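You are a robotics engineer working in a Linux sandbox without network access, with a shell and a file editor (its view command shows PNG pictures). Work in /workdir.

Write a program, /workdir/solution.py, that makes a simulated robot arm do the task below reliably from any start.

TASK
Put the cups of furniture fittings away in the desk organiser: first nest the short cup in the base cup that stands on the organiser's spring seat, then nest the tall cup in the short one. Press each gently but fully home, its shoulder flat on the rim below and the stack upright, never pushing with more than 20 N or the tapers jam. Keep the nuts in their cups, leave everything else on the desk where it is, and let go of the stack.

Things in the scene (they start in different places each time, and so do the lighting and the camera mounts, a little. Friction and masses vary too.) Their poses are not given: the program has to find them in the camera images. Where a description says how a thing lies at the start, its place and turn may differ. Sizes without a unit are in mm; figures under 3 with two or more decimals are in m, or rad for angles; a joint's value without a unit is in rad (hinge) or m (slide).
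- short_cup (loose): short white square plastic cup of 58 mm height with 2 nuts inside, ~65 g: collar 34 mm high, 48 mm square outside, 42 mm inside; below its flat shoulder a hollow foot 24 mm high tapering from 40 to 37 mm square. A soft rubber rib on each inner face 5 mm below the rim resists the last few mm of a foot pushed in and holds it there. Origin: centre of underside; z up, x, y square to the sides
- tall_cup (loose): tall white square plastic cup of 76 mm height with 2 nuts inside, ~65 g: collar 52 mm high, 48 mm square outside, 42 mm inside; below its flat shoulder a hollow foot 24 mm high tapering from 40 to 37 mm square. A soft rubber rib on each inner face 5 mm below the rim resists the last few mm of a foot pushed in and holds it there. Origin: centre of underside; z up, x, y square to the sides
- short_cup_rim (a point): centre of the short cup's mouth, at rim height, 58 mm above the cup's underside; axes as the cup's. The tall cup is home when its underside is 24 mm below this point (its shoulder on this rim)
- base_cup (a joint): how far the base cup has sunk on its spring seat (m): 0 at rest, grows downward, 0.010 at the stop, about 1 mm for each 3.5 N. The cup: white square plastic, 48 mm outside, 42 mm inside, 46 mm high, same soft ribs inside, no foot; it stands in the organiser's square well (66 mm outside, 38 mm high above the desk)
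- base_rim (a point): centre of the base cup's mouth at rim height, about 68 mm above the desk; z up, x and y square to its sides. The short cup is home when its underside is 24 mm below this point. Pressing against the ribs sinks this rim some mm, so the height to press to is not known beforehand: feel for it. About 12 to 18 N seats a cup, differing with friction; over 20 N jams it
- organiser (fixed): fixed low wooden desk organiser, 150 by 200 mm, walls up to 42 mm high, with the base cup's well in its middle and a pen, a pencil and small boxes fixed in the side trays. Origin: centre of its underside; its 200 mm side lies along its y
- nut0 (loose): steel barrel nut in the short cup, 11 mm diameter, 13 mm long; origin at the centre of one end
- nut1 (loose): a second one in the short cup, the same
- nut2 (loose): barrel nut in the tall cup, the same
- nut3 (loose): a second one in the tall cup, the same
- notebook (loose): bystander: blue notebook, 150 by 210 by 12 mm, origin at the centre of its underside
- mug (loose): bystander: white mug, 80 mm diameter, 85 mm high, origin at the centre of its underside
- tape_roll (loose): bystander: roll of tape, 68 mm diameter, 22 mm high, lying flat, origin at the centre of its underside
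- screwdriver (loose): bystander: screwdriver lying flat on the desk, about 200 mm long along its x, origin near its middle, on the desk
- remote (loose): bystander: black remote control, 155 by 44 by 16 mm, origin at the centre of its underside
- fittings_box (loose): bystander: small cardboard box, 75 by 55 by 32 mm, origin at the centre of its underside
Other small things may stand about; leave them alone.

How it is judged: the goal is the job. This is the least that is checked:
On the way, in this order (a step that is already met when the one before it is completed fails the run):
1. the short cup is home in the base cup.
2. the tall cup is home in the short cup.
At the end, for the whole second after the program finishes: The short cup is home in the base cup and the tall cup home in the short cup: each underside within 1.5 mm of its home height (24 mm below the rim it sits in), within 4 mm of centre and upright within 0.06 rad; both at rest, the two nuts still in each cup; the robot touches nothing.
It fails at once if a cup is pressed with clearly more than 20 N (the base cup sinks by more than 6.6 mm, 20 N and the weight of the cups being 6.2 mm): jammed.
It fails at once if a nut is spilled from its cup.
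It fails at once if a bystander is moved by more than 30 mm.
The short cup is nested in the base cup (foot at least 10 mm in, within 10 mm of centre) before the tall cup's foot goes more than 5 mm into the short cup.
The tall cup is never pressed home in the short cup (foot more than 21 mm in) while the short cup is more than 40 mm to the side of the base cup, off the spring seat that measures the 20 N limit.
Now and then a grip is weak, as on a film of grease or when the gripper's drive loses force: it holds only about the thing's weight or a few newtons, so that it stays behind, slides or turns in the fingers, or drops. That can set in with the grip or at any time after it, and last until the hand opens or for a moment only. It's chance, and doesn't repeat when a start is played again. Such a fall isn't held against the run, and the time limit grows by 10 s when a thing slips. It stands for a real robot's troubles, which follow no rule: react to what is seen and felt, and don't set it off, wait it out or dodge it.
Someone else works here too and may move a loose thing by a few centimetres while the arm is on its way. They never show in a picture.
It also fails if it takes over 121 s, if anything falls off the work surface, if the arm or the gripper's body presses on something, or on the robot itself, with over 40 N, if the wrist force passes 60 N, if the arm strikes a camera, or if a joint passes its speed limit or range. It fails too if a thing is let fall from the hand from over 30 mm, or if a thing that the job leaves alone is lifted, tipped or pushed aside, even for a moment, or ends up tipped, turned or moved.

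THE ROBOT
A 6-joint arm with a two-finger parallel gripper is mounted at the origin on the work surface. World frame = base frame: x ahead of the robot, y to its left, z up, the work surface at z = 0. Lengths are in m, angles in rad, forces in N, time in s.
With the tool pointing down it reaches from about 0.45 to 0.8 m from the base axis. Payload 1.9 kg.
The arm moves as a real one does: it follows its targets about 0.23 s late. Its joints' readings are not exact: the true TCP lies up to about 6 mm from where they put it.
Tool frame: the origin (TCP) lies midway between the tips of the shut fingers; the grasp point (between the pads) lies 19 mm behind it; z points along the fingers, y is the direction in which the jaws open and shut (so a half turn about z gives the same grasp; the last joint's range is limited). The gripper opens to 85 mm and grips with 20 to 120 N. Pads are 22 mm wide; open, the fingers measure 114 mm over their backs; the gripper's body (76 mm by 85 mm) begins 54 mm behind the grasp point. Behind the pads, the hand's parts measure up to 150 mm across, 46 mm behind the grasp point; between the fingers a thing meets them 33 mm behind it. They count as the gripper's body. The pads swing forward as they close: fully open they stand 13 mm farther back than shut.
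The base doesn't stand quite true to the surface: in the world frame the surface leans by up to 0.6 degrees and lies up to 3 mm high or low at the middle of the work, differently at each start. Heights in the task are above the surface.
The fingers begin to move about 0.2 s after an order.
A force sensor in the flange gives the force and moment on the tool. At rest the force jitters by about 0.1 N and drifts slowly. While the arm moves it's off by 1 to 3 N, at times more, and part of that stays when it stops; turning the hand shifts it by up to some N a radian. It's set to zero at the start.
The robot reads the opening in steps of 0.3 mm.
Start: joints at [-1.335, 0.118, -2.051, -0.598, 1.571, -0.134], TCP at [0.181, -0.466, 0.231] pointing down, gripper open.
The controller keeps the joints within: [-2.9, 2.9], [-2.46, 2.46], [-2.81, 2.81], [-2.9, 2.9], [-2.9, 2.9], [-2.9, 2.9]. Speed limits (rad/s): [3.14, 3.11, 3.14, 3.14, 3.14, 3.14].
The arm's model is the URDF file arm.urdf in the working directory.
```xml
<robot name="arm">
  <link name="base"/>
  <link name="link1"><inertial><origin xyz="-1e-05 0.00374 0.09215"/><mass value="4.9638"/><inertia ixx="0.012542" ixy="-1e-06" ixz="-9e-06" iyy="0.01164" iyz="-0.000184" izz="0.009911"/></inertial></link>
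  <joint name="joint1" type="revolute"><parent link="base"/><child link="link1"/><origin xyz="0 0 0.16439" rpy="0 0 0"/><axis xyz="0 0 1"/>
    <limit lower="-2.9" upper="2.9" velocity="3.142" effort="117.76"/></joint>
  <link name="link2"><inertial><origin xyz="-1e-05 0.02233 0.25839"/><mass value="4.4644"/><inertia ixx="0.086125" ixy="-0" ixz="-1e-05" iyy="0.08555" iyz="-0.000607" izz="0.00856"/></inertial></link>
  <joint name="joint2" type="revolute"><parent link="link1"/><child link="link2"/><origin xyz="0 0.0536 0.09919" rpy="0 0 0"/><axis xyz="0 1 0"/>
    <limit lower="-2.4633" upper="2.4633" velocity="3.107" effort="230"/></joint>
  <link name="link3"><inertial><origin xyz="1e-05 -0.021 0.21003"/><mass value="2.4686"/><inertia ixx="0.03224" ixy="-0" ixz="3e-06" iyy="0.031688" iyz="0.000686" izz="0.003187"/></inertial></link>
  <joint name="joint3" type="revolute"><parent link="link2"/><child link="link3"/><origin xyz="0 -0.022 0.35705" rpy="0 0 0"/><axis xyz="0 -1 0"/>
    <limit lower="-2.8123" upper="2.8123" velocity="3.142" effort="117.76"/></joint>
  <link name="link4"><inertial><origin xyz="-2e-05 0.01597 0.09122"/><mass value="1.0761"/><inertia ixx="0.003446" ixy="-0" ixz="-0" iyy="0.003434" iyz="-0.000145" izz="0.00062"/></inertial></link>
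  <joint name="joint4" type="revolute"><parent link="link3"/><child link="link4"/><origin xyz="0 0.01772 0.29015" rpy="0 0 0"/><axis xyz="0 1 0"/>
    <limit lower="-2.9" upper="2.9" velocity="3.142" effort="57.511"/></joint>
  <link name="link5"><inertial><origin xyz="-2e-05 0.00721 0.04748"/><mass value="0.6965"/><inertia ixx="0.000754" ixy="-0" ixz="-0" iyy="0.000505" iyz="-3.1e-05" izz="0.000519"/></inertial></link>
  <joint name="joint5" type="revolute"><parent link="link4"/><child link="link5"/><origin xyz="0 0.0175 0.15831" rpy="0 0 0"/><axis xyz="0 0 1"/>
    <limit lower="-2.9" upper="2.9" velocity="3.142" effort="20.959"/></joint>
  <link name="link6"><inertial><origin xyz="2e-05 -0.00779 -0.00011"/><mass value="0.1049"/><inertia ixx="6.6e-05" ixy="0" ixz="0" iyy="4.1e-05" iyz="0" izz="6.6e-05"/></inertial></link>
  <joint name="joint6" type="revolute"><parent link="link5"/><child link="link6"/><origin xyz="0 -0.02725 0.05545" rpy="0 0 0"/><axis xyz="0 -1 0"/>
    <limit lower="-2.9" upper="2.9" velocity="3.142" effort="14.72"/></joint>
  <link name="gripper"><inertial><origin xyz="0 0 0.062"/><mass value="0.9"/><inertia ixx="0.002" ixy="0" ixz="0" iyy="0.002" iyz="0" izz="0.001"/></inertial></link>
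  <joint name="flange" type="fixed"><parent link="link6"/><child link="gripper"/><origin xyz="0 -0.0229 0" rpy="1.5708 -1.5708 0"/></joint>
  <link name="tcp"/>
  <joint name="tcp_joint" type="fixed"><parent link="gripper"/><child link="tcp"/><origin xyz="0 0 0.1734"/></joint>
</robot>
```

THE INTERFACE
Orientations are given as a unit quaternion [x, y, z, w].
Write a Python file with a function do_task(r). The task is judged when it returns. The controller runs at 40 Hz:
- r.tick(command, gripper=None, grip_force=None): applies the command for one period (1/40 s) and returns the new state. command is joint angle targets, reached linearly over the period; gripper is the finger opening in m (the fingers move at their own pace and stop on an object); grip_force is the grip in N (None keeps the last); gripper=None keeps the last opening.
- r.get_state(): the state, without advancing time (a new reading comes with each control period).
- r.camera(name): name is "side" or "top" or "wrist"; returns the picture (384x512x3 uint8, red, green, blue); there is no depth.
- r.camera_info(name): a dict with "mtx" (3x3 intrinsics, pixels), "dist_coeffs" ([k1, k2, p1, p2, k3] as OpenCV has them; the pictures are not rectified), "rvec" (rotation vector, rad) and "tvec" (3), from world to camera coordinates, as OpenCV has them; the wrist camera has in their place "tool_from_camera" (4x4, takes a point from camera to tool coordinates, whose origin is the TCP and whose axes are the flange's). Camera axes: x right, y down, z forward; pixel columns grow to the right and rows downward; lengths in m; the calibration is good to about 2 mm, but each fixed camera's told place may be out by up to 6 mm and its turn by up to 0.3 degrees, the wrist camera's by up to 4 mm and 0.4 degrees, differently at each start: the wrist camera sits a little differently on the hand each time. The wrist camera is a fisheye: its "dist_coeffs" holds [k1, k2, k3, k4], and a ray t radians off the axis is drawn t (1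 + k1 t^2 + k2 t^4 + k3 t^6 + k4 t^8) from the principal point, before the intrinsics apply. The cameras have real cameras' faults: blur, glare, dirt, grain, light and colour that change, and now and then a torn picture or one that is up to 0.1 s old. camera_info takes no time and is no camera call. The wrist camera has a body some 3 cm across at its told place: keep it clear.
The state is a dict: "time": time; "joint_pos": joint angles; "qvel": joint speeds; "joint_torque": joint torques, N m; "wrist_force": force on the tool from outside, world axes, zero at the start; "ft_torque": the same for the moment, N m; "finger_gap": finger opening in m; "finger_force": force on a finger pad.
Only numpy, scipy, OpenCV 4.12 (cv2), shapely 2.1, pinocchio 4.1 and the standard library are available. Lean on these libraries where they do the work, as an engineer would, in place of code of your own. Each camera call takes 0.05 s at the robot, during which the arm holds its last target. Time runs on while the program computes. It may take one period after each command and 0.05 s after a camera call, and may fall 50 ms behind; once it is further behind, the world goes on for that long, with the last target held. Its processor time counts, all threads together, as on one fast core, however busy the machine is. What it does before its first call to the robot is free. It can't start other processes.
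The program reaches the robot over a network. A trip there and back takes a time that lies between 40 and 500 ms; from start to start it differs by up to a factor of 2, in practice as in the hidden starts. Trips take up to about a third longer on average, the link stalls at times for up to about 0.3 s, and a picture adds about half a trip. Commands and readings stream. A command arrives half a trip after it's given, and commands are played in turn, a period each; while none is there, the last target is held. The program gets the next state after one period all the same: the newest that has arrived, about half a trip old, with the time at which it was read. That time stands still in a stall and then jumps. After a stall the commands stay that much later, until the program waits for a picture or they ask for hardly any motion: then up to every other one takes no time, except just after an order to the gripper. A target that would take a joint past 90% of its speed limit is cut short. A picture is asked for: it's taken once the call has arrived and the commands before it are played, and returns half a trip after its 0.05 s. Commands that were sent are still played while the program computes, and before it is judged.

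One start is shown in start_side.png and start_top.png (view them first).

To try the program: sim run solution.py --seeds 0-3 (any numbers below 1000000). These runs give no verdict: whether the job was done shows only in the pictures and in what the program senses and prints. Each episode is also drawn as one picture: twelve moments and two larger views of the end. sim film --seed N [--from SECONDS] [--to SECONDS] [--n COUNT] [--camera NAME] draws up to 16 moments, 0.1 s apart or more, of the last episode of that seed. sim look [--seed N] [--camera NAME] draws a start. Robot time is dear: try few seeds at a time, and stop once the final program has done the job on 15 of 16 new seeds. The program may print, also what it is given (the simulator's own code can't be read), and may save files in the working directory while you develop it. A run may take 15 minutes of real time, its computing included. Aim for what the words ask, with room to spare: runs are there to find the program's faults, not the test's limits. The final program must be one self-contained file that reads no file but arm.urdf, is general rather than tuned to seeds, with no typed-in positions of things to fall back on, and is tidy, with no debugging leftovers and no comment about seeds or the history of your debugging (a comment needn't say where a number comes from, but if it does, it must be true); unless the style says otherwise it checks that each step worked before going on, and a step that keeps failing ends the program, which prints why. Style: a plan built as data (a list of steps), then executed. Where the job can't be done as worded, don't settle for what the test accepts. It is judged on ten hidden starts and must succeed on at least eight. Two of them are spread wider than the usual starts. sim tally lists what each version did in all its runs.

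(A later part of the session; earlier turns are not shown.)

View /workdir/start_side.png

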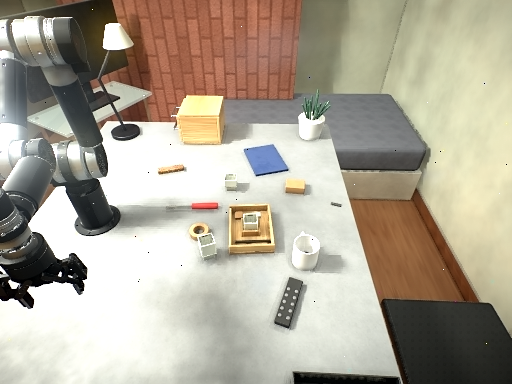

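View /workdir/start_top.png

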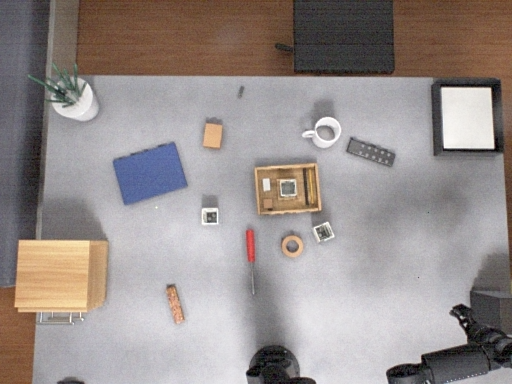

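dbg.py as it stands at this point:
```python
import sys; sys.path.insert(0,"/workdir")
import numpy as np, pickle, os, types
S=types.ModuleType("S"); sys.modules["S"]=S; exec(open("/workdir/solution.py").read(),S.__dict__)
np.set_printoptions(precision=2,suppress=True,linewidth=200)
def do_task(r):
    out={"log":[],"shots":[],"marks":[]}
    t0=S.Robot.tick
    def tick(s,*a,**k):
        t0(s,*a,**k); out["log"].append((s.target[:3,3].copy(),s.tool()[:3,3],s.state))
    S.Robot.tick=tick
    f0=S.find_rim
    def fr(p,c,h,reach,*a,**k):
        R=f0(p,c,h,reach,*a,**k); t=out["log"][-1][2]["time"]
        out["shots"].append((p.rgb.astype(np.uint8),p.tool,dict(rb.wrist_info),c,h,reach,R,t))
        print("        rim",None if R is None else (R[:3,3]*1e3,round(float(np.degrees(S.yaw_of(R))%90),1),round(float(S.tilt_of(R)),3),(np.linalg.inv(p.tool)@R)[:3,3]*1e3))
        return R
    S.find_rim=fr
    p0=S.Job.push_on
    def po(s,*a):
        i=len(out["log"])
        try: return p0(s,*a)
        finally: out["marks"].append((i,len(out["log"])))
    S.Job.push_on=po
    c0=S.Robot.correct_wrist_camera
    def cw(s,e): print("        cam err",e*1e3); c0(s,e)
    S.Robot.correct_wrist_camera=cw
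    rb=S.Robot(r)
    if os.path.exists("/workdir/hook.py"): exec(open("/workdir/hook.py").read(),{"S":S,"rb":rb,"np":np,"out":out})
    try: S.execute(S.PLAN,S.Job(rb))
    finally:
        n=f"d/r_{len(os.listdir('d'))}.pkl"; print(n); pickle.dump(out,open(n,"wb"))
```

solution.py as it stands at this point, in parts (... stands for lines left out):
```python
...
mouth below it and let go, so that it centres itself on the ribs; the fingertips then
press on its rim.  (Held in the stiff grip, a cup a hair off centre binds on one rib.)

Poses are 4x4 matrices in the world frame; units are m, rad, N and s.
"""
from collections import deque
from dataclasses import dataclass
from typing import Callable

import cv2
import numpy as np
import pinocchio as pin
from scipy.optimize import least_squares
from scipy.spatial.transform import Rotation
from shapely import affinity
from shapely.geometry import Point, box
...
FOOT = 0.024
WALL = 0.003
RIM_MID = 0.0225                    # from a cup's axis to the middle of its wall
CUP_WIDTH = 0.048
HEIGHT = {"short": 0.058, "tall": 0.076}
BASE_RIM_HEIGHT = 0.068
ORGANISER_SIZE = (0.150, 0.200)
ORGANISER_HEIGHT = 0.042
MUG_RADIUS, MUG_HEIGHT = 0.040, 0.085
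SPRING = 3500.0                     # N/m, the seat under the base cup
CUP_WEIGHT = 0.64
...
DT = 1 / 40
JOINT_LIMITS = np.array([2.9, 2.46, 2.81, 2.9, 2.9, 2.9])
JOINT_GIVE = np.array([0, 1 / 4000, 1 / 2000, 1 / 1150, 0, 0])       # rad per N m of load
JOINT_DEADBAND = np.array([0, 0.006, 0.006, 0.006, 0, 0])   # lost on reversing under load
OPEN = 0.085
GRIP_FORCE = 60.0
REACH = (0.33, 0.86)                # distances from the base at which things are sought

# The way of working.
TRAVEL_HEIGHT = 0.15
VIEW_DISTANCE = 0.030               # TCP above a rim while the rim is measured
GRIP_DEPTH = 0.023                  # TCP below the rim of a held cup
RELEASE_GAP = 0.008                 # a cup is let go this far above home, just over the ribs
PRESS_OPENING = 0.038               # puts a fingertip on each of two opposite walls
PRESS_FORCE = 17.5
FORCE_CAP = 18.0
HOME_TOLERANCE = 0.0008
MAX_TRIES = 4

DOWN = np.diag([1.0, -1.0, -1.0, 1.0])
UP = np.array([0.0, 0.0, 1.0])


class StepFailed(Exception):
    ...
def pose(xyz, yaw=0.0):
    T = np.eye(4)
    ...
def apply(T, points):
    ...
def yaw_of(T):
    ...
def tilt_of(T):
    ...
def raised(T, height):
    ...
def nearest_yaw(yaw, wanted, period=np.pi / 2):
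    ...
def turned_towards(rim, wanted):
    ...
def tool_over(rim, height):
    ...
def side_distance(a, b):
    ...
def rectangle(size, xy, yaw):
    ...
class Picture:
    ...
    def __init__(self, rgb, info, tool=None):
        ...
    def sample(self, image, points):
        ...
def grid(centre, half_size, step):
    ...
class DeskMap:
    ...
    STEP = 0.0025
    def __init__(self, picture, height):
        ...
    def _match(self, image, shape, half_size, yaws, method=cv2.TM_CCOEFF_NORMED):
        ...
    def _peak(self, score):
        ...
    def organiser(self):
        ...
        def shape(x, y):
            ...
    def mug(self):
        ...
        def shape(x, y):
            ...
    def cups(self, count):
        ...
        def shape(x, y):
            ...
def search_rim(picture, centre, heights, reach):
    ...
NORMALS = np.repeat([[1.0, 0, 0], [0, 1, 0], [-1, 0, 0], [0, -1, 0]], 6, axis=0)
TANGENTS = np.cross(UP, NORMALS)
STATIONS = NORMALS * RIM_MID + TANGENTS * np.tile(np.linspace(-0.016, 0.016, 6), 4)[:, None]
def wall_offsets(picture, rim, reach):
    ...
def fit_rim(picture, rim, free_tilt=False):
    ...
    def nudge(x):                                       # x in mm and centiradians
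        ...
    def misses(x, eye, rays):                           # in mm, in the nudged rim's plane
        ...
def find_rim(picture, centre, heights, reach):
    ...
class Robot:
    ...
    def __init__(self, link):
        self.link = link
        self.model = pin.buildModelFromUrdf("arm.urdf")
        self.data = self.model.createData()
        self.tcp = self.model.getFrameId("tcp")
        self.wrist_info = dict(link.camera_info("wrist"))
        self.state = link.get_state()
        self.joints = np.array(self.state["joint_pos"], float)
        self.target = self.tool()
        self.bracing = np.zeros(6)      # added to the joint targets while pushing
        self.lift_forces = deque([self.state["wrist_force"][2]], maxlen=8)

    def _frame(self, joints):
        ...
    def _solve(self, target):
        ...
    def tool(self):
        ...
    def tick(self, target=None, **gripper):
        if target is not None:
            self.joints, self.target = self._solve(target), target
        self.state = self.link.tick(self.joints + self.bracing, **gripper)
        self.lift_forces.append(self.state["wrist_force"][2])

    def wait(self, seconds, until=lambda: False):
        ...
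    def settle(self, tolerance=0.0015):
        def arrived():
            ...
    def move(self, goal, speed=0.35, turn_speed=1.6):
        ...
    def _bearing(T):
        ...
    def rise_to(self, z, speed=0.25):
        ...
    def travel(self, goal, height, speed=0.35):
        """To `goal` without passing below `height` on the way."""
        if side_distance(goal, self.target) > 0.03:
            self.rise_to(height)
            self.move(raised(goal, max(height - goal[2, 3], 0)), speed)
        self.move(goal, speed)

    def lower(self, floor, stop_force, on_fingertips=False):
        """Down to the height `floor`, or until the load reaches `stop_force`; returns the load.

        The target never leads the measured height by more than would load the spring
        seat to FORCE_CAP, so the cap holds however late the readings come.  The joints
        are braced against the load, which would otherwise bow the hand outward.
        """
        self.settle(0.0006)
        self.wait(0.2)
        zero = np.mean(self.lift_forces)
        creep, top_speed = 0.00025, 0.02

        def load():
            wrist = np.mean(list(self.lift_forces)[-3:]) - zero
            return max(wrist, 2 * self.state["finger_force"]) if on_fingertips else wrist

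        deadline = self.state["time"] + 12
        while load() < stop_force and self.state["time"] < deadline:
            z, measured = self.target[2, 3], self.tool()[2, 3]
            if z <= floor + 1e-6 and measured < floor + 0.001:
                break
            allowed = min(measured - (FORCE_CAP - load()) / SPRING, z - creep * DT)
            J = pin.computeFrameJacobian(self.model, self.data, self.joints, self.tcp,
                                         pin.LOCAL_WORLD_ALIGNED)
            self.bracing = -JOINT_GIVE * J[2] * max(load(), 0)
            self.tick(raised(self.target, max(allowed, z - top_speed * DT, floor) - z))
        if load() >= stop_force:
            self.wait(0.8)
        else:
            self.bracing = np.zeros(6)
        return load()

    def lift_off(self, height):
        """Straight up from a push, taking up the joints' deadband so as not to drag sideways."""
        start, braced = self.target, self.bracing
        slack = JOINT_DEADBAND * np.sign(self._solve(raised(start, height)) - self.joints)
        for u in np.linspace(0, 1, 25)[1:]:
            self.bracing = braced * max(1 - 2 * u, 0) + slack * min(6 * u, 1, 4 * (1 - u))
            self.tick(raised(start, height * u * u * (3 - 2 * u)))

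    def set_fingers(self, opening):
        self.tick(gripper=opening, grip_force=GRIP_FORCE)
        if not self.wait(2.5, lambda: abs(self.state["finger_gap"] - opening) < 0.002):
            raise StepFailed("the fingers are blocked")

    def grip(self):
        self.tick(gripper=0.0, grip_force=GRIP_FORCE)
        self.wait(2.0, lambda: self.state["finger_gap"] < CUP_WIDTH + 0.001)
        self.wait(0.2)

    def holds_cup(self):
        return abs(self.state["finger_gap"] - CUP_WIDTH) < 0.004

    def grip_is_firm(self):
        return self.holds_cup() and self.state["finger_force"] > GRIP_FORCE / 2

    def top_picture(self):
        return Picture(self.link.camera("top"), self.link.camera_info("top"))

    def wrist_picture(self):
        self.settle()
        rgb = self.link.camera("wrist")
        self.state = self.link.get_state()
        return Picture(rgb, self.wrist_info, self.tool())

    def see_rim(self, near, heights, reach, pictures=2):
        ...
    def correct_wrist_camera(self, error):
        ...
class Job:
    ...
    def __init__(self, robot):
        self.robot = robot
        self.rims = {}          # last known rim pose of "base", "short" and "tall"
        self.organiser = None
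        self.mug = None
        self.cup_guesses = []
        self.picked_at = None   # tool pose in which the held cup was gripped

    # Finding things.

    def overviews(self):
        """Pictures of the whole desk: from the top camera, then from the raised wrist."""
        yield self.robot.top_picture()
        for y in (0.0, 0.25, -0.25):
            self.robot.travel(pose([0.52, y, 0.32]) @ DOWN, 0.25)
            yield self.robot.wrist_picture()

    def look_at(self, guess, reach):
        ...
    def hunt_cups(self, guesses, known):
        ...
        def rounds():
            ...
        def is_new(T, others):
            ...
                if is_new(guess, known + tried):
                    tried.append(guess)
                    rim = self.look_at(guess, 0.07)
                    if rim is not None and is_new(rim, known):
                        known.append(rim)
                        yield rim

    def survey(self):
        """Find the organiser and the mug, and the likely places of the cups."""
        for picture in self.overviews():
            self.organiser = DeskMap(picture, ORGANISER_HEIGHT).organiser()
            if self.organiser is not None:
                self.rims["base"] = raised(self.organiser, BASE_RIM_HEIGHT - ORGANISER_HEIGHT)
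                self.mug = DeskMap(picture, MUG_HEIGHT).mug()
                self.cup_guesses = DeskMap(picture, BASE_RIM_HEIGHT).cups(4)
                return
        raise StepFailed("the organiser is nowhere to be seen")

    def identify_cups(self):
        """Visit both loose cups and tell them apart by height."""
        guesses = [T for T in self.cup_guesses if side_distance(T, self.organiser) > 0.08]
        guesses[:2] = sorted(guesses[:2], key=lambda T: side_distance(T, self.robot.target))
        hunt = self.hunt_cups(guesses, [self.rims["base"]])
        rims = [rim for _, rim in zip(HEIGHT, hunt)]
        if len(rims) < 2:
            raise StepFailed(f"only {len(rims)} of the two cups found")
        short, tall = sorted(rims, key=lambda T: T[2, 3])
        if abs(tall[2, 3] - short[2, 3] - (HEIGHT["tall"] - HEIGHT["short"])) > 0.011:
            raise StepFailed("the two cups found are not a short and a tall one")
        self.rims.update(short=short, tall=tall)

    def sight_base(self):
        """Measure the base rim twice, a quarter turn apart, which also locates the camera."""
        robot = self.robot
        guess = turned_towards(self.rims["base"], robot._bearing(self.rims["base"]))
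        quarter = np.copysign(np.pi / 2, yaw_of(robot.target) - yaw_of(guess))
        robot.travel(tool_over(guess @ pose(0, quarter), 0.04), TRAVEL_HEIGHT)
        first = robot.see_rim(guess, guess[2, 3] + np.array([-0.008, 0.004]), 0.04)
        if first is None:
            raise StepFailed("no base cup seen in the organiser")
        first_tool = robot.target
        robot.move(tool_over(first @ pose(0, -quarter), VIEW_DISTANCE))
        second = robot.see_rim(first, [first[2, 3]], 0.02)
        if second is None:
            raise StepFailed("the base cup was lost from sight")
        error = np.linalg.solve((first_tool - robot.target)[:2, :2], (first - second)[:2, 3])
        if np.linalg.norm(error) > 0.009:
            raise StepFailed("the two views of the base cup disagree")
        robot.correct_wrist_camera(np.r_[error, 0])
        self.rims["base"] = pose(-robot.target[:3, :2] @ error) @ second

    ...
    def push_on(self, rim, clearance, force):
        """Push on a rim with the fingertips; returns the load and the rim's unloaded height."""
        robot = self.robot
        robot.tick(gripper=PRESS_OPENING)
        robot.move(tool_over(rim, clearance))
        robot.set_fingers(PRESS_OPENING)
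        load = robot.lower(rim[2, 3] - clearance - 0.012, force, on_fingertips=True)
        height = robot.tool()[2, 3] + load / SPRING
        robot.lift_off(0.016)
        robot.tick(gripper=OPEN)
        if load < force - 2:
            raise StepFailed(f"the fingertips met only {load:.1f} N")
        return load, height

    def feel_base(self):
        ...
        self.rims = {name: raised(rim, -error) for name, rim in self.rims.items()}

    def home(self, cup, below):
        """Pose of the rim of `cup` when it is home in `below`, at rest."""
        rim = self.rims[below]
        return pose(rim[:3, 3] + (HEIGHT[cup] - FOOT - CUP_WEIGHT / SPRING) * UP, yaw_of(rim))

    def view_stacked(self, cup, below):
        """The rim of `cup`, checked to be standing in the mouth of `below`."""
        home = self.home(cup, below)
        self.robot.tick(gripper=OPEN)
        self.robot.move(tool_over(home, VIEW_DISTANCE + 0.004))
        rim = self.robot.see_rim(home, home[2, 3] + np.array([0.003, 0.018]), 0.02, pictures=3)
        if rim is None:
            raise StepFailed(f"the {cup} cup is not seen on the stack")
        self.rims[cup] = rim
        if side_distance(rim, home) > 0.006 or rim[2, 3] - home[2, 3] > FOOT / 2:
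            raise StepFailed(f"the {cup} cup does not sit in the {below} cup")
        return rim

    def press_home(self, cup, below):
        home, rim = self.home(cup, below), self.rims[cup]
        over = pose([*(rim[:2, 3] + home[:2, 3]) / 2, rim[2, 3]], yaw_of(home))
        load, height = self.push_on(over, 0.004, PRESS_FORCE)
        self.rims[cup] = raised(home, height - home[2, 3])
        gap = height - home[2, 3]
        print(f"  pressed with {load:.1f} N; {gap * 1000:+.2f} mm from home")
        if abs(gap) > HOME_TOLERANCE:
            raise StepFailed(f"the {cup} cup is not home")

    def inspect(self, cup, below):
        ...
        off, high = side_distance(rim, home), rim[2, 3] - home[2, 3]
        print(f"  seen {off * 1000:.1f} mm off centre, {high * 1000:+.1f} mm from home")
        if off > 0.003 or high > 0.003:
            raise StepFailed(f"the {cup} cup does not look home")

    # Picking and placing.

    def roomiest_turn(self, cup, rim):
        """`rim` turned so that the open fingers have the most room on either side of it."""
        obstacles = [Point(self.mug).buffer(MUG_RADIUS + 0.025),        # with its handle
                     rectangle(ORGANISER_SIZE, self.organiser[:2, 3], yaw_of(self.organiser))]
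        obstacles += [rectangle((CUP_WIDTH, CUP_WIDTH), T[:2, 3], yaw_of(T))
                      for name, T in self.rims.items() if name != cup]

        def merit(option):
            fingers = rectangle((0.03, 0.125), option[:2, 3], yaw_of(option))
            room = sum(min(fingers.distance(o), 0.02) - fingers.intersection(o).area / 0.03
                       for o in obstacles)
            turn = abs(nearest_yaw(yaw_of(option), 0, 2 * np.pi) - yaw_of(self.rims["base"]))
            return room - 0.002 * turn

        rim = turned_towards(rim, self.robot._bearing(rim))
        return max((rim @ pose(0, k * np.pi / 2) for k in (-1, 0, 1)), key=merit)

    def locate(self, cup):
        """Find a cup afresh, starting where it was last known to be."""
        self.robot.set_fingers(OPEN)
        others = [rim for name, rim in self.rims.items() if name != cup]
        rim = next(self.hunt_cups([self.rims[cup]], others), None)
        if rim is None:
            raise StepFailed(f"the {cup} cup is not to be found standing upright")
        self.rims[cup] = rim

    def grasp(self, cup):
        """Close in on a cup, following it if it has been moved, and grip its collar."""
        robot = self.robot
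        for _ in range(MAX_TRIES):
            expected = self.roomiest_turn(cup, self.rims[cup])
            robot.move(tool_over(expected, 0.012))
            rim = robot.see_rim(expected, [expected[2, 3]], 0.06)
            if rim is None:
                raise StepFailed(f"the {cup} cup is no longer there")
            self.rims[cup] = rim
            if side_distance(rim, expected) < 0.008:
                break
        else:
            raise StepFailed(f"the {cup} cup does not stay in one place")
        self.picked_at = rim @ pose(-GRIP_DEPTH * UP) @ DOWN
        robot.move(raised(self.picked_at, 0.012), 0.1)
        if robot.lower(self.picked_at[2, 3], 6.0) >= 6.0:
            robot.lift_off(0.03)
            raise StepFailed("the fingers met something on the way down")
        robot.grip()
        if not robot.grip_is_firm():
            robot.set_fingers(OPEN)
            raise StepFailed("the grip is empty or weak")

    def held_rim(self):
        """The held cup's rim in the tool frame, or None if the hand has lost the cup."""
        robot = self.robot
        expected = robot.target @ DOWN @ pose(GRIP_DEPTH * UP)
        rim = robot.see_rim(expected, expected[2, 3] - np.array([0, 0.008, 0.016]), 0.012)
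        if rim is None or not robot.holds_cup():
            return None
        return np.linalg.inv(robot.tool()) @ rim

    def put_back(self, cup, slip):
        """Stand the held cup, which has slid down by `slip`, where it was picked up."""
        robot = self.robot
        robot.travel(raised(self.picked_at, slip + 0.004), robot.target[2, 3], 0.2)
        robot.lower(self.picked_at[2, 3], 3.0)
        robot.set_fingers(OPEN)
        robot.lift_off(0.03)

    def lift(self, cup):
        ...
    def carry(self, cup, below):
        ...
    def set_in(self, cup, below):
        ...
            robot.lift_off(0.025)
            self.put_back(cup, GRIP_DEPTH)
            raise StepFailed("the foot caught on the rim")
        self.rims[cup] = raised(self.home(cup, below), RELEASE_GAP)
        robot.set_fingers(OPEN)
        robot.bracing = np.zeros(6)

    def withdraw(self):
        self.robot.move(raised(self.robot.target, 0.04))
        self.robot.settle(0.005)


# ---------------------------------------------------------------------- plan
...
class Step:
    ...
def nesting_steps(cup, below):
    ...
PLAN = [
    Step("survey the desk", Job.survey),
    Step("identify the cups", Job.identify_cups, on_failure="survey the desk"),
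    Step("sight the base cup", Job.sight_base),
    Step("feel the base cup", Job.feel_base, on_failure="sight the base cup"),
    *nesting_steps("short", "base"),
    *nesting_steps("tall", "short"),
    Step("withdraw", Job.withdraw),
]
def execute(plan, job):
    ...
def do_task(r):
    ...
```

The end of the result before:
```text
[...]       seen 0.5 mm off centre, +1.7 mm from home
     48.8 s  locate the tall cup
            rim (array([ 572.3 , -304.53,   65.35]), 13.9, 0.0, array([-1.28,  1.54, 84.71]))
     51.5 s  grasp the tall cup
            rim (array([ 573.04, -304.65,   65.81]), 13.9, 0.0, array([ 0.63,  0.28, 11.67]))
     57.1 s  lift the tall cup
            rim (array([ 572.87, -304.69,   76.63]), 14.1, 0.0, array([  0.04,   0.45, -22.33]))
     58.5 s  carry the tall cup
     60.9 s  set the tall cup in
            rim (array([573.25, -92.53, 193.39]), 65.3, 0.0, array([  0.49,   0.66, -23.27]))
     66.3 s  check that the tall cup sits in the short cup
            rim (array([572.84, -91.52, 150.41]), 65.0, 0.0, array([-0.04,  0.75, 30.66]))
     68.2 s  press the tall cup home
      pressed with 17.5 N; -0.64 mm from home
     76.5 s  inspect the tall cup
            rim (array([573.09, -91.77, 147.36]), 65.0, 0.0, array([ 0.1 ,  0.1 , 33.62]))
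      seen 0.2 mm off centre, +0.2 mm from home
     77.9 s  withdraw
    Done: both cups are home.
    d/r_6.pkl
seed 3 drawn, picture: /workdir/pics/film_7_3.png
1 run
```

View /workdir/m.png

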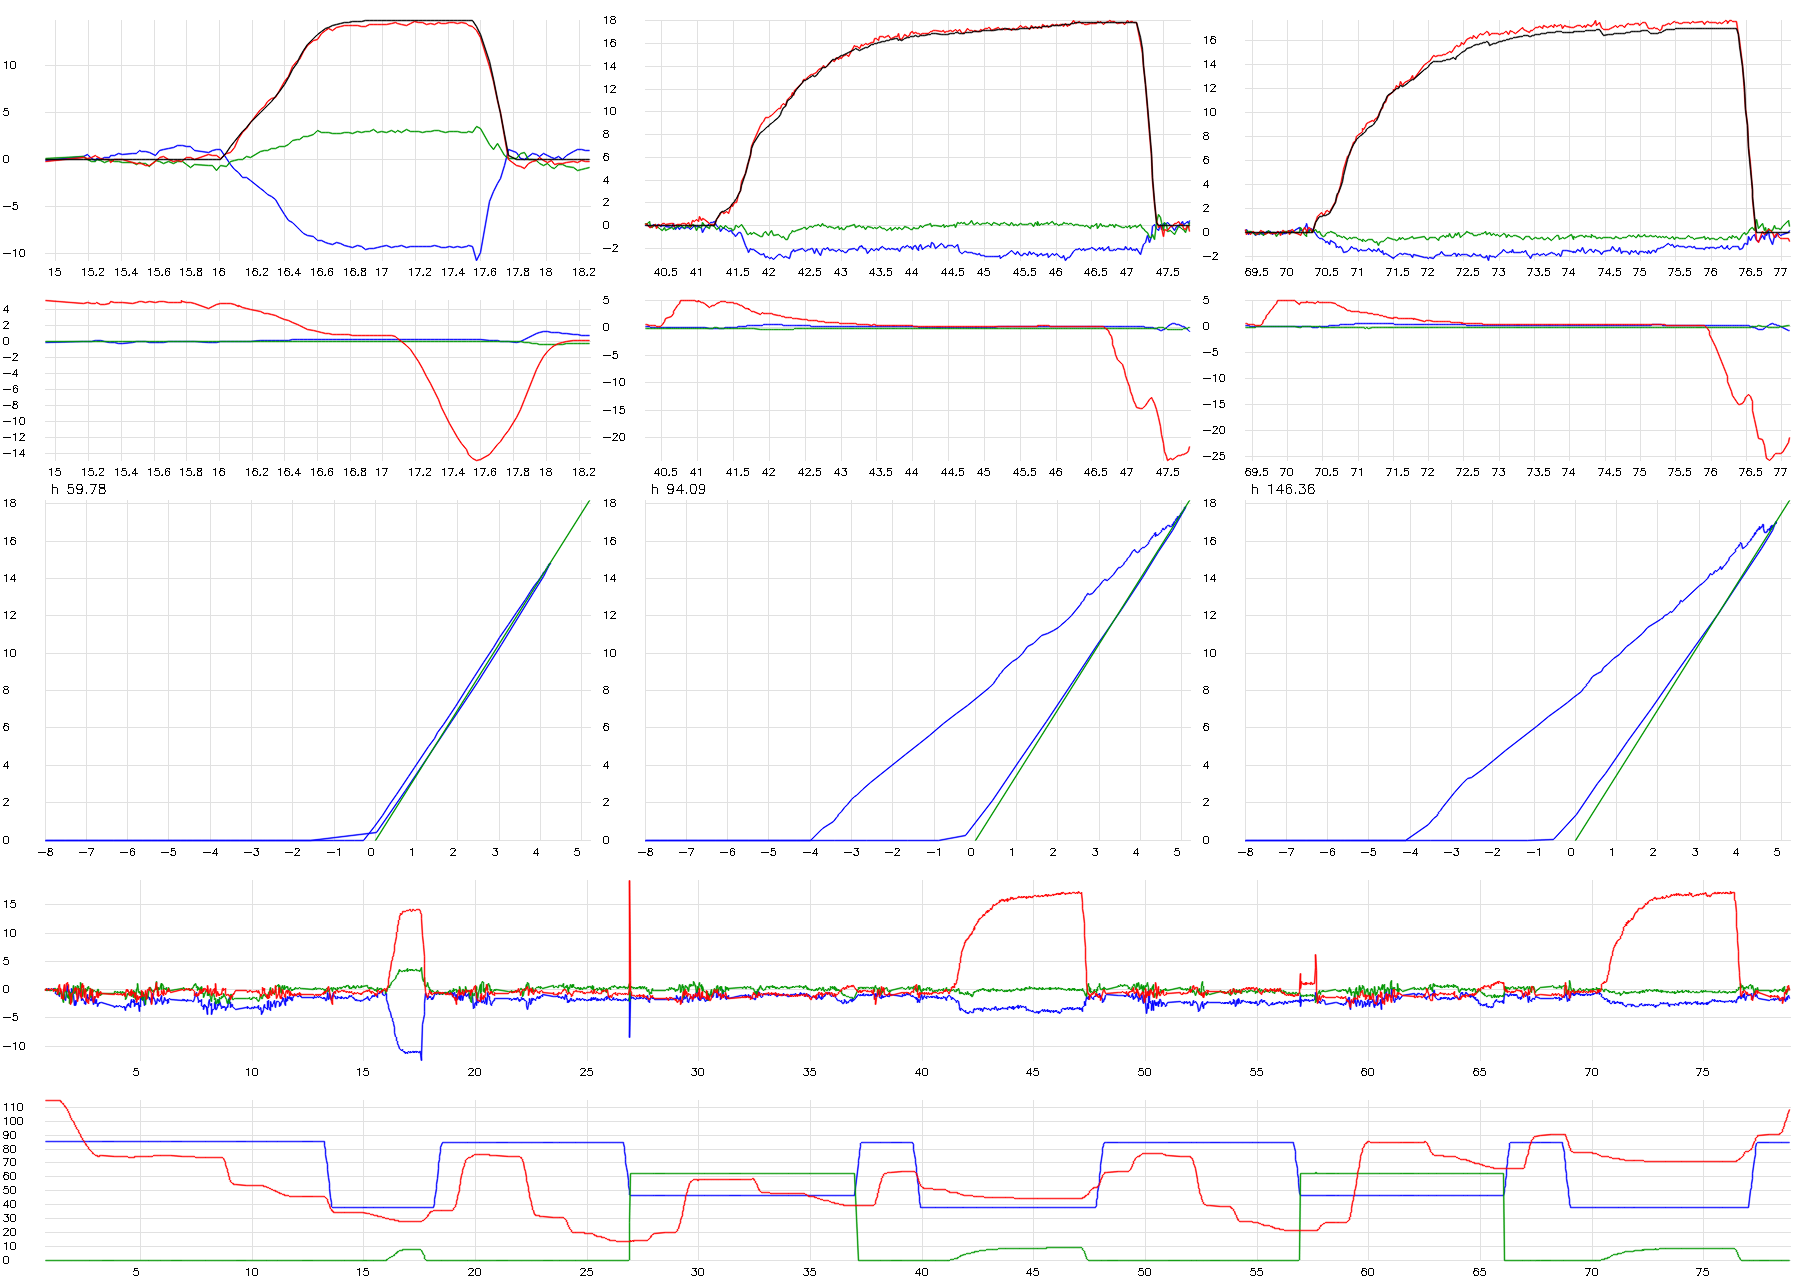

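```bash
cd /workdir; python3 - <<'E'
s=open('solution.py').read()
def rep(a,b,n=1):
    global s
    assert s.count(a)==n,(s.count(a),a); s=s.replace(a,b)
def between(a,b,new):
    global s
    i=s.index(a); j=s.index(b,i); s=s[:i]+new+s[j:]
rep("PRESS_FORCE = 17.5\nFORCE_CAP = 18.0\nHOME_TOLERANCE = 0.0008","PRESS_FORCE = 17.8\nFORCE_CAP = 18.5\nTOUCH_FORCE = 5.0\nHOME_TOLERANCE = 0.001")
rep("TRAVEL_HEIGHT = 0.15\n","")
rep("""        self.lift_forces = deque([self.state["wrist_force"][2]], maxlen=8)
""","""        self.upward_forces = deque([self.state["wrist_force"][2]], maxlen=8)
        self.force_zero = 0.0
        self.last_held_at = self.target
""")
rep("""        self.lift_forces.append(self.state["wrist_force"][2])
""","""        self.upward_forces.append(self.state["wrist_force"][2])
        if self.holds_cup():
            self.last_held_at = self.tool()
""")
between("    def lower(self","    def lift_off",'''    def tare(self):
        self.settle(0.0006)
        self.wait(0.15)
        self.force_zero = np.mean(self.upward_forces)

    def load(self, on_fingertips=False):
        """The upward force on the hand.

        When the fingertips bear it, the pads read it without the wrist sensor's drift,
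        and the wrist sensor is only a guard.
        """
        wrist = np.mean(list(self.upward_forces)[-3:]) - self.force_zero
        return max(2 * self.state["finger_force"], wrist - 1.0) if on_fingertips else wrist

    def lower(self, floor, stop_force, on_fingertips=False):
        """Down to the height `floor`; stops early, returning True, on meeting `stop_force`.

        The target never leads the measured height by more than would load the spring
        seat to FORCE_CAP, so the cap holds however late the readings come.  The joints
        are braced against the load, which would otherwise bow the hand outward.
        """
        creep, top_speed = 0.00025, 0.02
        deadline = self.state["time"] + 12
        while self.state["time"] < deadline:
            if self.load(on_fingertips) >= stop_force:
                self.wait(0.7)
                if self.load(on_fingertips) >= stop_force - 1:
                    return True
            z, measured, load = self.target[2, 3], self.tool()[2, 3], self.load(on_fingertips)
            if z <= floor + 1e-6 and measured < floor + 0.0015:
                break
            allowed = measured - (FORCE_CAP - load) / SPRING
            if z > measured - 0.001:
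                allowed = min(allowed, z - creep * DT)
            if on_fingertips:
                J = pin.computeFrameJacobian(self.model, self.data, self.joints, self.tcp,
                                             pin.LOCAL_WORLD_ALIGNED)
                self.bracing = -JOINT_GIVE * J[2] * load
            self.tick(raised(self.target, min(max(allowed, z - top_speed * DT, floor) - z, 0)))
        return False

''')
between("    def grip(self)","    def holds_cup",'''    def grip(self):
        """Close on a cup, slowly at the last, since the pads also swing downward."""
        self.tick(gripper=CUP_WIDTH + 0.005, grip_force=GRIP_FORCE)
        self.wait(0.2)
        for opening in np.linspace(CUP_WIDTH + 0.005, CUP_WIDTH - 0.004, 12):
            self.tick(gripper=opening)
        self.tick(gripper=0.0)
        self.wait(1.5, self.grip_is_firm)
        self.wait(0.1)

''')
rep("""        return Picture(self.link.camera("top"), self.link.camera_info("top"))
""","""        return Picture(self.link.camera("top"), self.link.camera_info("top"))
""")
rep("""        self.state = self.link.get_state()
        return Picture(rgb""","""        self.state = self.link.get_state()
        self.force_zero = self.state["wrist_force"][2]
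        return Picture(rgb""")
rep("""        self.organiser = None
""","""        self.felt = {}          # rim heights in the stack, as found by touch
        self.organiser = None
""")
between("    def overviews","    def survey",'''    def travel_height(self):
        return max([MUG_HEIGHT] + [rim[2, 3] for rim in self.rims.values()]) + 0.045

    def overviews(self):
        """Pictures of the whole desk: from the top camera, then from the raised wrist."""
        yield self.robot.top_picture()
        for y in (0.0, 0.25, -0.25):
            self.robot.travel(pose([0.52, y, 0.32]) @ DOWN, 0.25)
            yield self.robot.wrist_picture()

    def look_at(self, guess, cup):
        """Go above a cup's likely place, turned ready to grip, and return its rim or None."""
        z = guess[2, 3]
        view = tool_over(self.roomiest_turn(guess, cup), max(MUG_HEIGHT + 0.01 - z, VIEW_DISTANCE))
        self.robot.travel(view, self.travel_height())
        return self.robot.see_rim(guess, (z - 0.012, z, z + 0.012), 0.07)

    def hunt_cups(self, guesses, cup=None):
        """Yield rims of cups that are not yet known, or are `cup`, widening the search."""
        def rounds():
            yield guesses
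            for picture in self.overviews():
                yield DeskMap(picture, BASE_RIM_HEIGHT).cups(4)

        def is_new(T, others):
            return all(side_distance(T, other) > 0.035 or T[2, 3] > other[2, 3] + 0.025
                       for other in others)

        known, tried = [rim for name, rim in self.rims.items() if name != cup], []
        for candidates in rounds():
            for guess in candidates:
                if is_new(guess, known + tried):
                    tried.append(guess)
                    rim = self.look_at(guess, cup)
                    if rim is not None and is_new(rim, known):
                        known.append(rim)
                        yield rim

''')
rep("""        hunt = self.hunt_cups(guesses, [self.rims["base"]])
        rims = [rim for _, rim in zip(HEIGHT, hunt)]
""","""        rims = list(islice(self.hunt_cups(guesses), 2))
""")
rep("from typing","from itertools import islice\nfrom typing")
rep("0.04), TRAVEL_HEIGHT)","0.04), self.travel_height())")
between("        load = robot.lower(rim[2, 3] - clearance","    def view_stacked",'''        robot.tare()
        met = robot.lower(rim[2, 3] - clearance - 0.012, force, on_fingertips=True)
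        load = robot.load(on_fingertips=True)
        height = robot.tool()[2, 3] + load / SPRING
        robot.lift_off(0.016)
        robot.tick(gripper=OPEN)
        if not met:
            raise StepFailed(f"the fingertips met only {load:.1f} N")
        return load, height

    def feel_base(self):
        """Take the base rim's height by touch; from here on the camera's heights match it."""
        base = self.rims["base"]
        _, self.felt["base"] = self.push_on(base, 0.007, TOUCH_FORCE)
        error = base[2, 3] - self.felt["base"]
        if abs(error) > 0.010:
            raise StepFailed("the base rim is not where it was seen")
        self.robot.correct_wrist_camera(-error * UP)
        self.rims = {name: raised(rim, -error) for name, rim in self.rims.items()}

    def home(self, cup, below):
        """Pose of the rim of `cup` when it is home in `below`, at rest."""
        z = self.felt[below] + HEIGHT[cup] - FOOT - CUP_WEIGHT / SPRING
        return pose([*self.rims[below][:2, 3], z], yaw_of(self.rims["base"]))

''')
rep("""        load, height = self.push_on(over, 0.004, PRESS_FORCE)
        self.rims[cup] = raised(home, height - home[2, 3])
        gap = height - home[2, 3]
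""","""        load, self.felt[cup] = self.push_on(over, 0.004, PRESS_FORCE)
        gap = self.felt[cup] - home[2, 3]
""")
rep("def roomiest_turn(self, cup, rim):","def roomiest_turn(self, rim, cup):")
between("    def locate","    def held_rim",'''    def locate(self, cup):
        """Find a cup afresh, starting where it was last known to be."""
        self.robot.set_fingers(OPEN)
        rim = next(self.hunt_cups([self.rims[cup]], cup), None)
        if rim is None:
            raise StepFailed(f"the {cup} cup is not to be found standing")
        self.rims[cup] = rim

    def grasp(self, cup):
        """Lower the open fingers around a cup, see that it is still there, and grip its collar."""
        robot = self.robot
        rim = self.roomiest_turn(self.rims[cup], cup)
        self.picked_at = rim @ pose(-GRIP_DEPTH * UP) @ DOWN
        if side_distance(rim, robot.target) > 0.01 or abs(yaw_of(rim) - yaw_of(robot.target)) > 0.2:
            robot.move(tool_over(rim, VIEW_DISTANCE))
            raise StepFailed(f"the {cup} cup has moved")
        robot.move(self.picked_at @ pose(-(GRIP_DEPTH + 0.01) * UP), 0.15)
        robot.move(self.picked_at @ pose(-0.013 * UP), 0.15)
        if robot.lower(self.picked_at[2, 3], 7.0):
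            robot.lift_off(0.04)
            raise StepFailed("the fingers met something on the way down")
        seen = robot.see_rim(rim, [rim[2, 3]], 0.06)
        if seen is not None and side_distance(seen, rim) > 0.005:
            self.rims[cup] = seen
            raise StepFailed(f"the {cup} cup has moved")
        robot.grip()
        if not robot.grip_is_firm():
            raise StepFailed("the grip is empty or weak")

''')
between("    def put_back","    def withdraw",'''    def put_back(self, held):
        """Stand the cup where it was picked up; `held` is its rim in the tool frame, if seen."""
        robot = self.robot
        if robot.holds_cup():
            slips = (0, GRIP_DEPTH) if held is None else (held[2, 3] + GRIP_DEPTH,) * 2
            z = min(self.picked_at[2, 3] + slips[1] + 0.004, robot.target[2, 3])
            robot.travel(raised(self.picked_at, z - self.picked_at[2, 3]), robot.target[2, 3], 0.2)
            robot.lower(self.picked_at[2, 3] + slips[0] + 0.001, TOUCH_FORCE)

    def lift(self, cup):
        """Lift a little and see that the cup has come along without slipping."""
        robot = self.robot
        robot.move(raised(self.picked_at, 0.012), 0.05)
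        held = self.held_rim()
        if held is None or held[2, 3] + GRIP_DEPTH > 0.005 or not robot.grip_is_firm():
            self.put_back(held)
            raise StepFailed(f"the grip is weak or the {cup} cup slips in it")

    def carry(self, cup, below):
        """Over to the stack, high enough to clear it even if the cup slides in the fingers."""
        robot = self.robot
        above = tool_over(self.home(cup, below), FOOT + 0.022 - GRIP_DEPTH)
        robot.travel(above, above[2, 3], 0.2)
        robot.settle()
        if not robot.holds_cup() and side_distance(robot.last_held_at, above) > 0.01:
            self.rims[cup][:2, 3] = robot.last_held_at[:2, 3]
            raise StepFailed(f"the {cup} cup dropped on the way")

    def set_in(self, cup, below):
        """Lower the held cup's foot into the mouth of `below` and let go."""
        robot = self.robot
        held = self.held_rim()
        if held is not None:
            seated = self.home(cup, below) @ np.linalg.inv(held)
            robot.move(raised(seated, FOOT + 0.002), 0.08)
            stopped = robot.lower(seated[2, 3] + RELEASE_GAP, TOUCH_FORCE)
            if stopped and robot.tool()[2, 3] - seated[2, 3] > FOOT - 0.009:
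                robot.lift_off(0.025)
                self.put_back(held)
                raise StepFailed("the foot caught on the rim")
        elif robot.holds_cup():
            self.put_back(held)
            raise StepFailed(f"the {cup} cup cannot be made out in the hand")
        self.rims[cup][:2, 3] = self.rims[below][:2, 3]
        robot.set_fingers(OPEN)

''')
open('solution.py','w').write(s)
E
sim run dbg.py --seeds 1-2;  sim run dbg.py --seeds 11
```

```text
seed 1: ran (92.82 s, 0.84 s of it while the program computed)
  peaks (forces smoothed over 0.04 s; joint_speed as a share of its limit): {'wrist_N': 18.35, 'joint_speed': 0.6}
  printed:
      0.0 s  survey the desk
      0.0 s  identify the cups
            rim (array([ 589.24, -173.43,   52.97]), 83.7, 0.0, array([ 5.49, 10.24, 45.33]))
            rim (array([404.65, 257.84,  72.37]), 30.1, 0.0, array([-5.27,  8.18, 25.84]))
      8.3 s  sight the base cup
            rim (array([613.28, 121.37,  62.08]), 23.3, 0.0, array([-10.45,  -3.91,  46.1 ]))
            rim (array([614.18, 127.1 ,  62.62]), 23.0, 0.0, array([ 3.09, -4.89, 29.47]))
            cam err [-0.87 -3.98  0.  ]
     14.2 s  feel the base cup
            cam err [-0.   -0.   -1.21]
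     18.4 s  locate the short cup
            rim (array([ 589.7 , -177.59,   52.14]), 83.6, 0.0, array([ 0.78,  4.08, 43.21]))
     22.5 s  grasp the short cup
            rim (array([ 590.59, -177.59,   52.77]), 84.2, 0.0, array([  1.13,  -0.01, -23.77]))
     26.8 s  lift the short cup
            rim (array([ 590.63, -177.78,   53.  ]), 83.5, 0.0, array([  0.72,   0.04, -11.82]))
      failed: the grip is weak or the short cup slips in it
     28.3 s  locate the short cup
            rim (array([ 590.17, -177.79,   52.78]), 83.6, 0.0, array([ 0.63, -0.12, 42.07]))
     30.8 s  grasp the short cup
            rim (array([ 590.73, -177.74,   52.73]), 84.2, 0.0, array([  0.66,   0.06, -22.99]))
     35.1 s  lift the short cup
            rim (array([ 590.83, -177.82,   64.43]), 83.5, 0.0, array([  0.59,   0.07, -22.74]))
     36.5 s  carry the short cup
     40.0 s  set the short cup in
            rim (array([617.37, 123.81, 140.99]), 23.0, 0.0, array([  0.8 ,   0.19, -22.76]))
     44.3 s  check that the short cup sits in the base cup
            rim (array([616.52, 123.93,  99.87]), 22.9, 0.0, array([ 0.09, -0.11, 29.2 ]))
     46.0 s  press the short cup home
      pressed with 18.2 N; +0.21 mm from home
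     52.8 s  inspect the short cup
            rim (array([616.7 , 124.02,  96.29]), 22.8, 0.0, array([ 0.28, -0.14, 32.77]))
      seen 0.3 mm off centre, +1.1 mm from home
     54.2 s  locate the tall cup
            rim (array([407.56, 254.95,  71.87]), 29.9, 0.0, array([ 1.  ,  3.95, 29.44]))
     57.2 s  grasp the tall cup
            rim (array([408.11, 255.33,  72.66]), 29.3, 0.0, array([  0.65,  -0.04, -23.71]))
     61.4 s  lift the tall cup
            rim (array([408.14, 255.09,  72.2 ]), 30.1, 0.0, array([  0.66,   0.19, -11.41]))
      failed: the grip is weak or the tall cup slips in it
     63.1 s  locate the tall cup
            rim (array([407.99, 254.86,  72.68]), 30.0, 0.0, array([ 0.45,  0.32, 28.89]))
     65.3 s  grasp the tall cup
            rim (array([412.52, 255.11,  81.12]), 30.2, 0.0, array([  4.02,   1.89, -31.36]))
     69.6 s  lift the tall cup
            rim (array([407.55, 254.34,  82.35]), 30.0, 0.0, array([ -0.35,   0.12, -20.93]))
     71.0 s  carry the tall cup
     74.1 s  set the tall cup in
            rim (array([617.06, 124.14, 192.99]), 23.0, 0.0, array([  0.41,   0.18, -22.69]))
     78.3 s  check that the tall cup sits in the short cup
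            rim (array([615.87, 123.92, 151.55]), 23.1, 0.0, array([-0.74, -0.2 , 29.52]))
     79.9 s  press the tall cup home
      pressed with 18.1 N; -0.03 mm from home
     89.0 s  inspect the tall cup
            rim (array([616.2 , 124.05, 147.52]), 23.0, 0.0, array([-0.4 , -0.19, 33.56]))
      seen 0.5 mm off centre, +0.3 mm from home
     90.4 s  withdraw
    Done: both cups are home.
    d/r_8.pkl
seed 2: ran (74.82 s, 0.66 s of it while the program computed)
  peaks (forces smoothed over 0.04 s; joint_speed as a share of its limit): {'wrist_N': 18.31, 'joint_speed': 0.46}
  printed:
      0.0 s  survey the desk
      0.0 s  identify the cups
            rim (array([ 581.83, -197.65,   49.44]), 66.1, 0.0, array([-10.19,  -4.76,  48.85]))
            rim (array([395.25, 322.88,  71.52]), 21.0, 0.0, array([-3.82, -9.55, 26.71]))
      8.6 s  sight the base cup
            rim (array([467.33,   1.43,  61.72]), 68.6, 0.0, array([ -9.75, -10.29,  46.51]))
            rim (array([466.62,   4.58,  62.68]), 68.5, 0.0, array([-1.82, -2.66, 29.06]))
            cam err [-2.16 -0.48  0.  ]
     14.3 s  feel the base cup
            cam err [-0.   -0.   -0.84]
     18.2 s  locate the short cup
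            rim (array([ 582.9 , -195.95,   49.52]), 65.9, 0.0, array([ 0.13, -1.96, 45.86]))
     22.1 s  grasp the short cup
            rim None
            rim None
     26.7 s  lift the short cup
            rim (array([ 583.74, -196.53,   61.53]), 65.8, 0.0, array([  0.43,   0.19, -22.76]))
     28.0 s  carry the short cup
     31.0 s  set the short cup in
            rim (array([468.91,   2.73, 142.03]), 68.4, 0.0, array([  0.55,   0.28, -23.41]))
     34.9 s  check that the short cup sits in the base cup
            rim (array([468.05,   3.15,  99.8 ]), 68.6, 0.0, array([-0.06,  0.69, 29.71]))
     36.5 s  press the short cup home
      pressed with 18.1 N; +0.15 mm from home
     43.8 s  inspect the short cup
            rim (array([468.5 ,   3.22,  96.4 ]), 68.4, 0.0, array([ 0.15, -0.06, 32.97]))
      seen 0.1 mm off centre, +0.7 mm from home
     45.4 s  locate the tall cup
            rim (array([394.72, 324.85,  71.56]), 21.0, 0.0, array([ 0.06, -2.  , 29.4 ]))
     48.6 s  grasp the tall cup
            rim (array([395.  , 325.27,  71.51]), 21.0, 0.0, array([  0.38,  -0.31, -22.86]))
     52.6 s  lift the tall cup
            rim (array([394.38, 324.7 ,  82.57]), 20.8, 0.0, array([  0.23,   0.04, -22.49]))
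     53.9 s  carry the tall cup
     57.8 s  set the tall cup in
            rim (array([468.55,   3.  , 193.29]), 68.3, 0.0, array([  0.19,   0.29, -22.66]))
     61.6 s  check that the tall cup sits in the short cup
            rim (array([468.34,   2.55, 152.49]), 68.6, 0.0, array([ 0.3 ,  1.03, 29.  ]))
     63.4 s  press the tall cup home
      pressed with 18.1 N; +0.07 mm from home
     71.1 s  inspect the tall cup
            rim (array([468.73,   2.73, 148.91]), 68.4, 0.0, array([ 0.37,  0.02, 32.42]))
      seen 0.5 mm off centre, +1.3 mm from home
     72.4 s  withdraw
    Done: both cups are home.
    d/r_7.pkl
seed 1 drawn, picture: /workdir/pics/film_9_1.png
seed 2 drawn, picture: /workdir/pics/film_9_2.png
2 run
seed 11: stopped at 10.27 s: the force at the wrist passed 60 N (10.27 s, 0.58 s of it while the program computed)
  peaks (forces smoothed over 0.04 s; joint_speed as a share of its limit): {'wrist_N': 72.04, 'joint_speed': 0.57}
  printed:
      0.0 s  survey the desk
      0.0 s  identify the cups
            rim (array([ 605.23, -294.23,   67.19]), 19.1, 0.0, array([ 1.72,  2.38, 31.57]))
            rim (array([475.92, 213.67,  47.79]), 78.9, 0.0, array([-0.31,  8.27, 50.68]))
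      8.2 s  sight the base cup
    d/r_9.pkl
seed 11 drawn, picture: /workdir/pics/film_10_11.png
1 run
```

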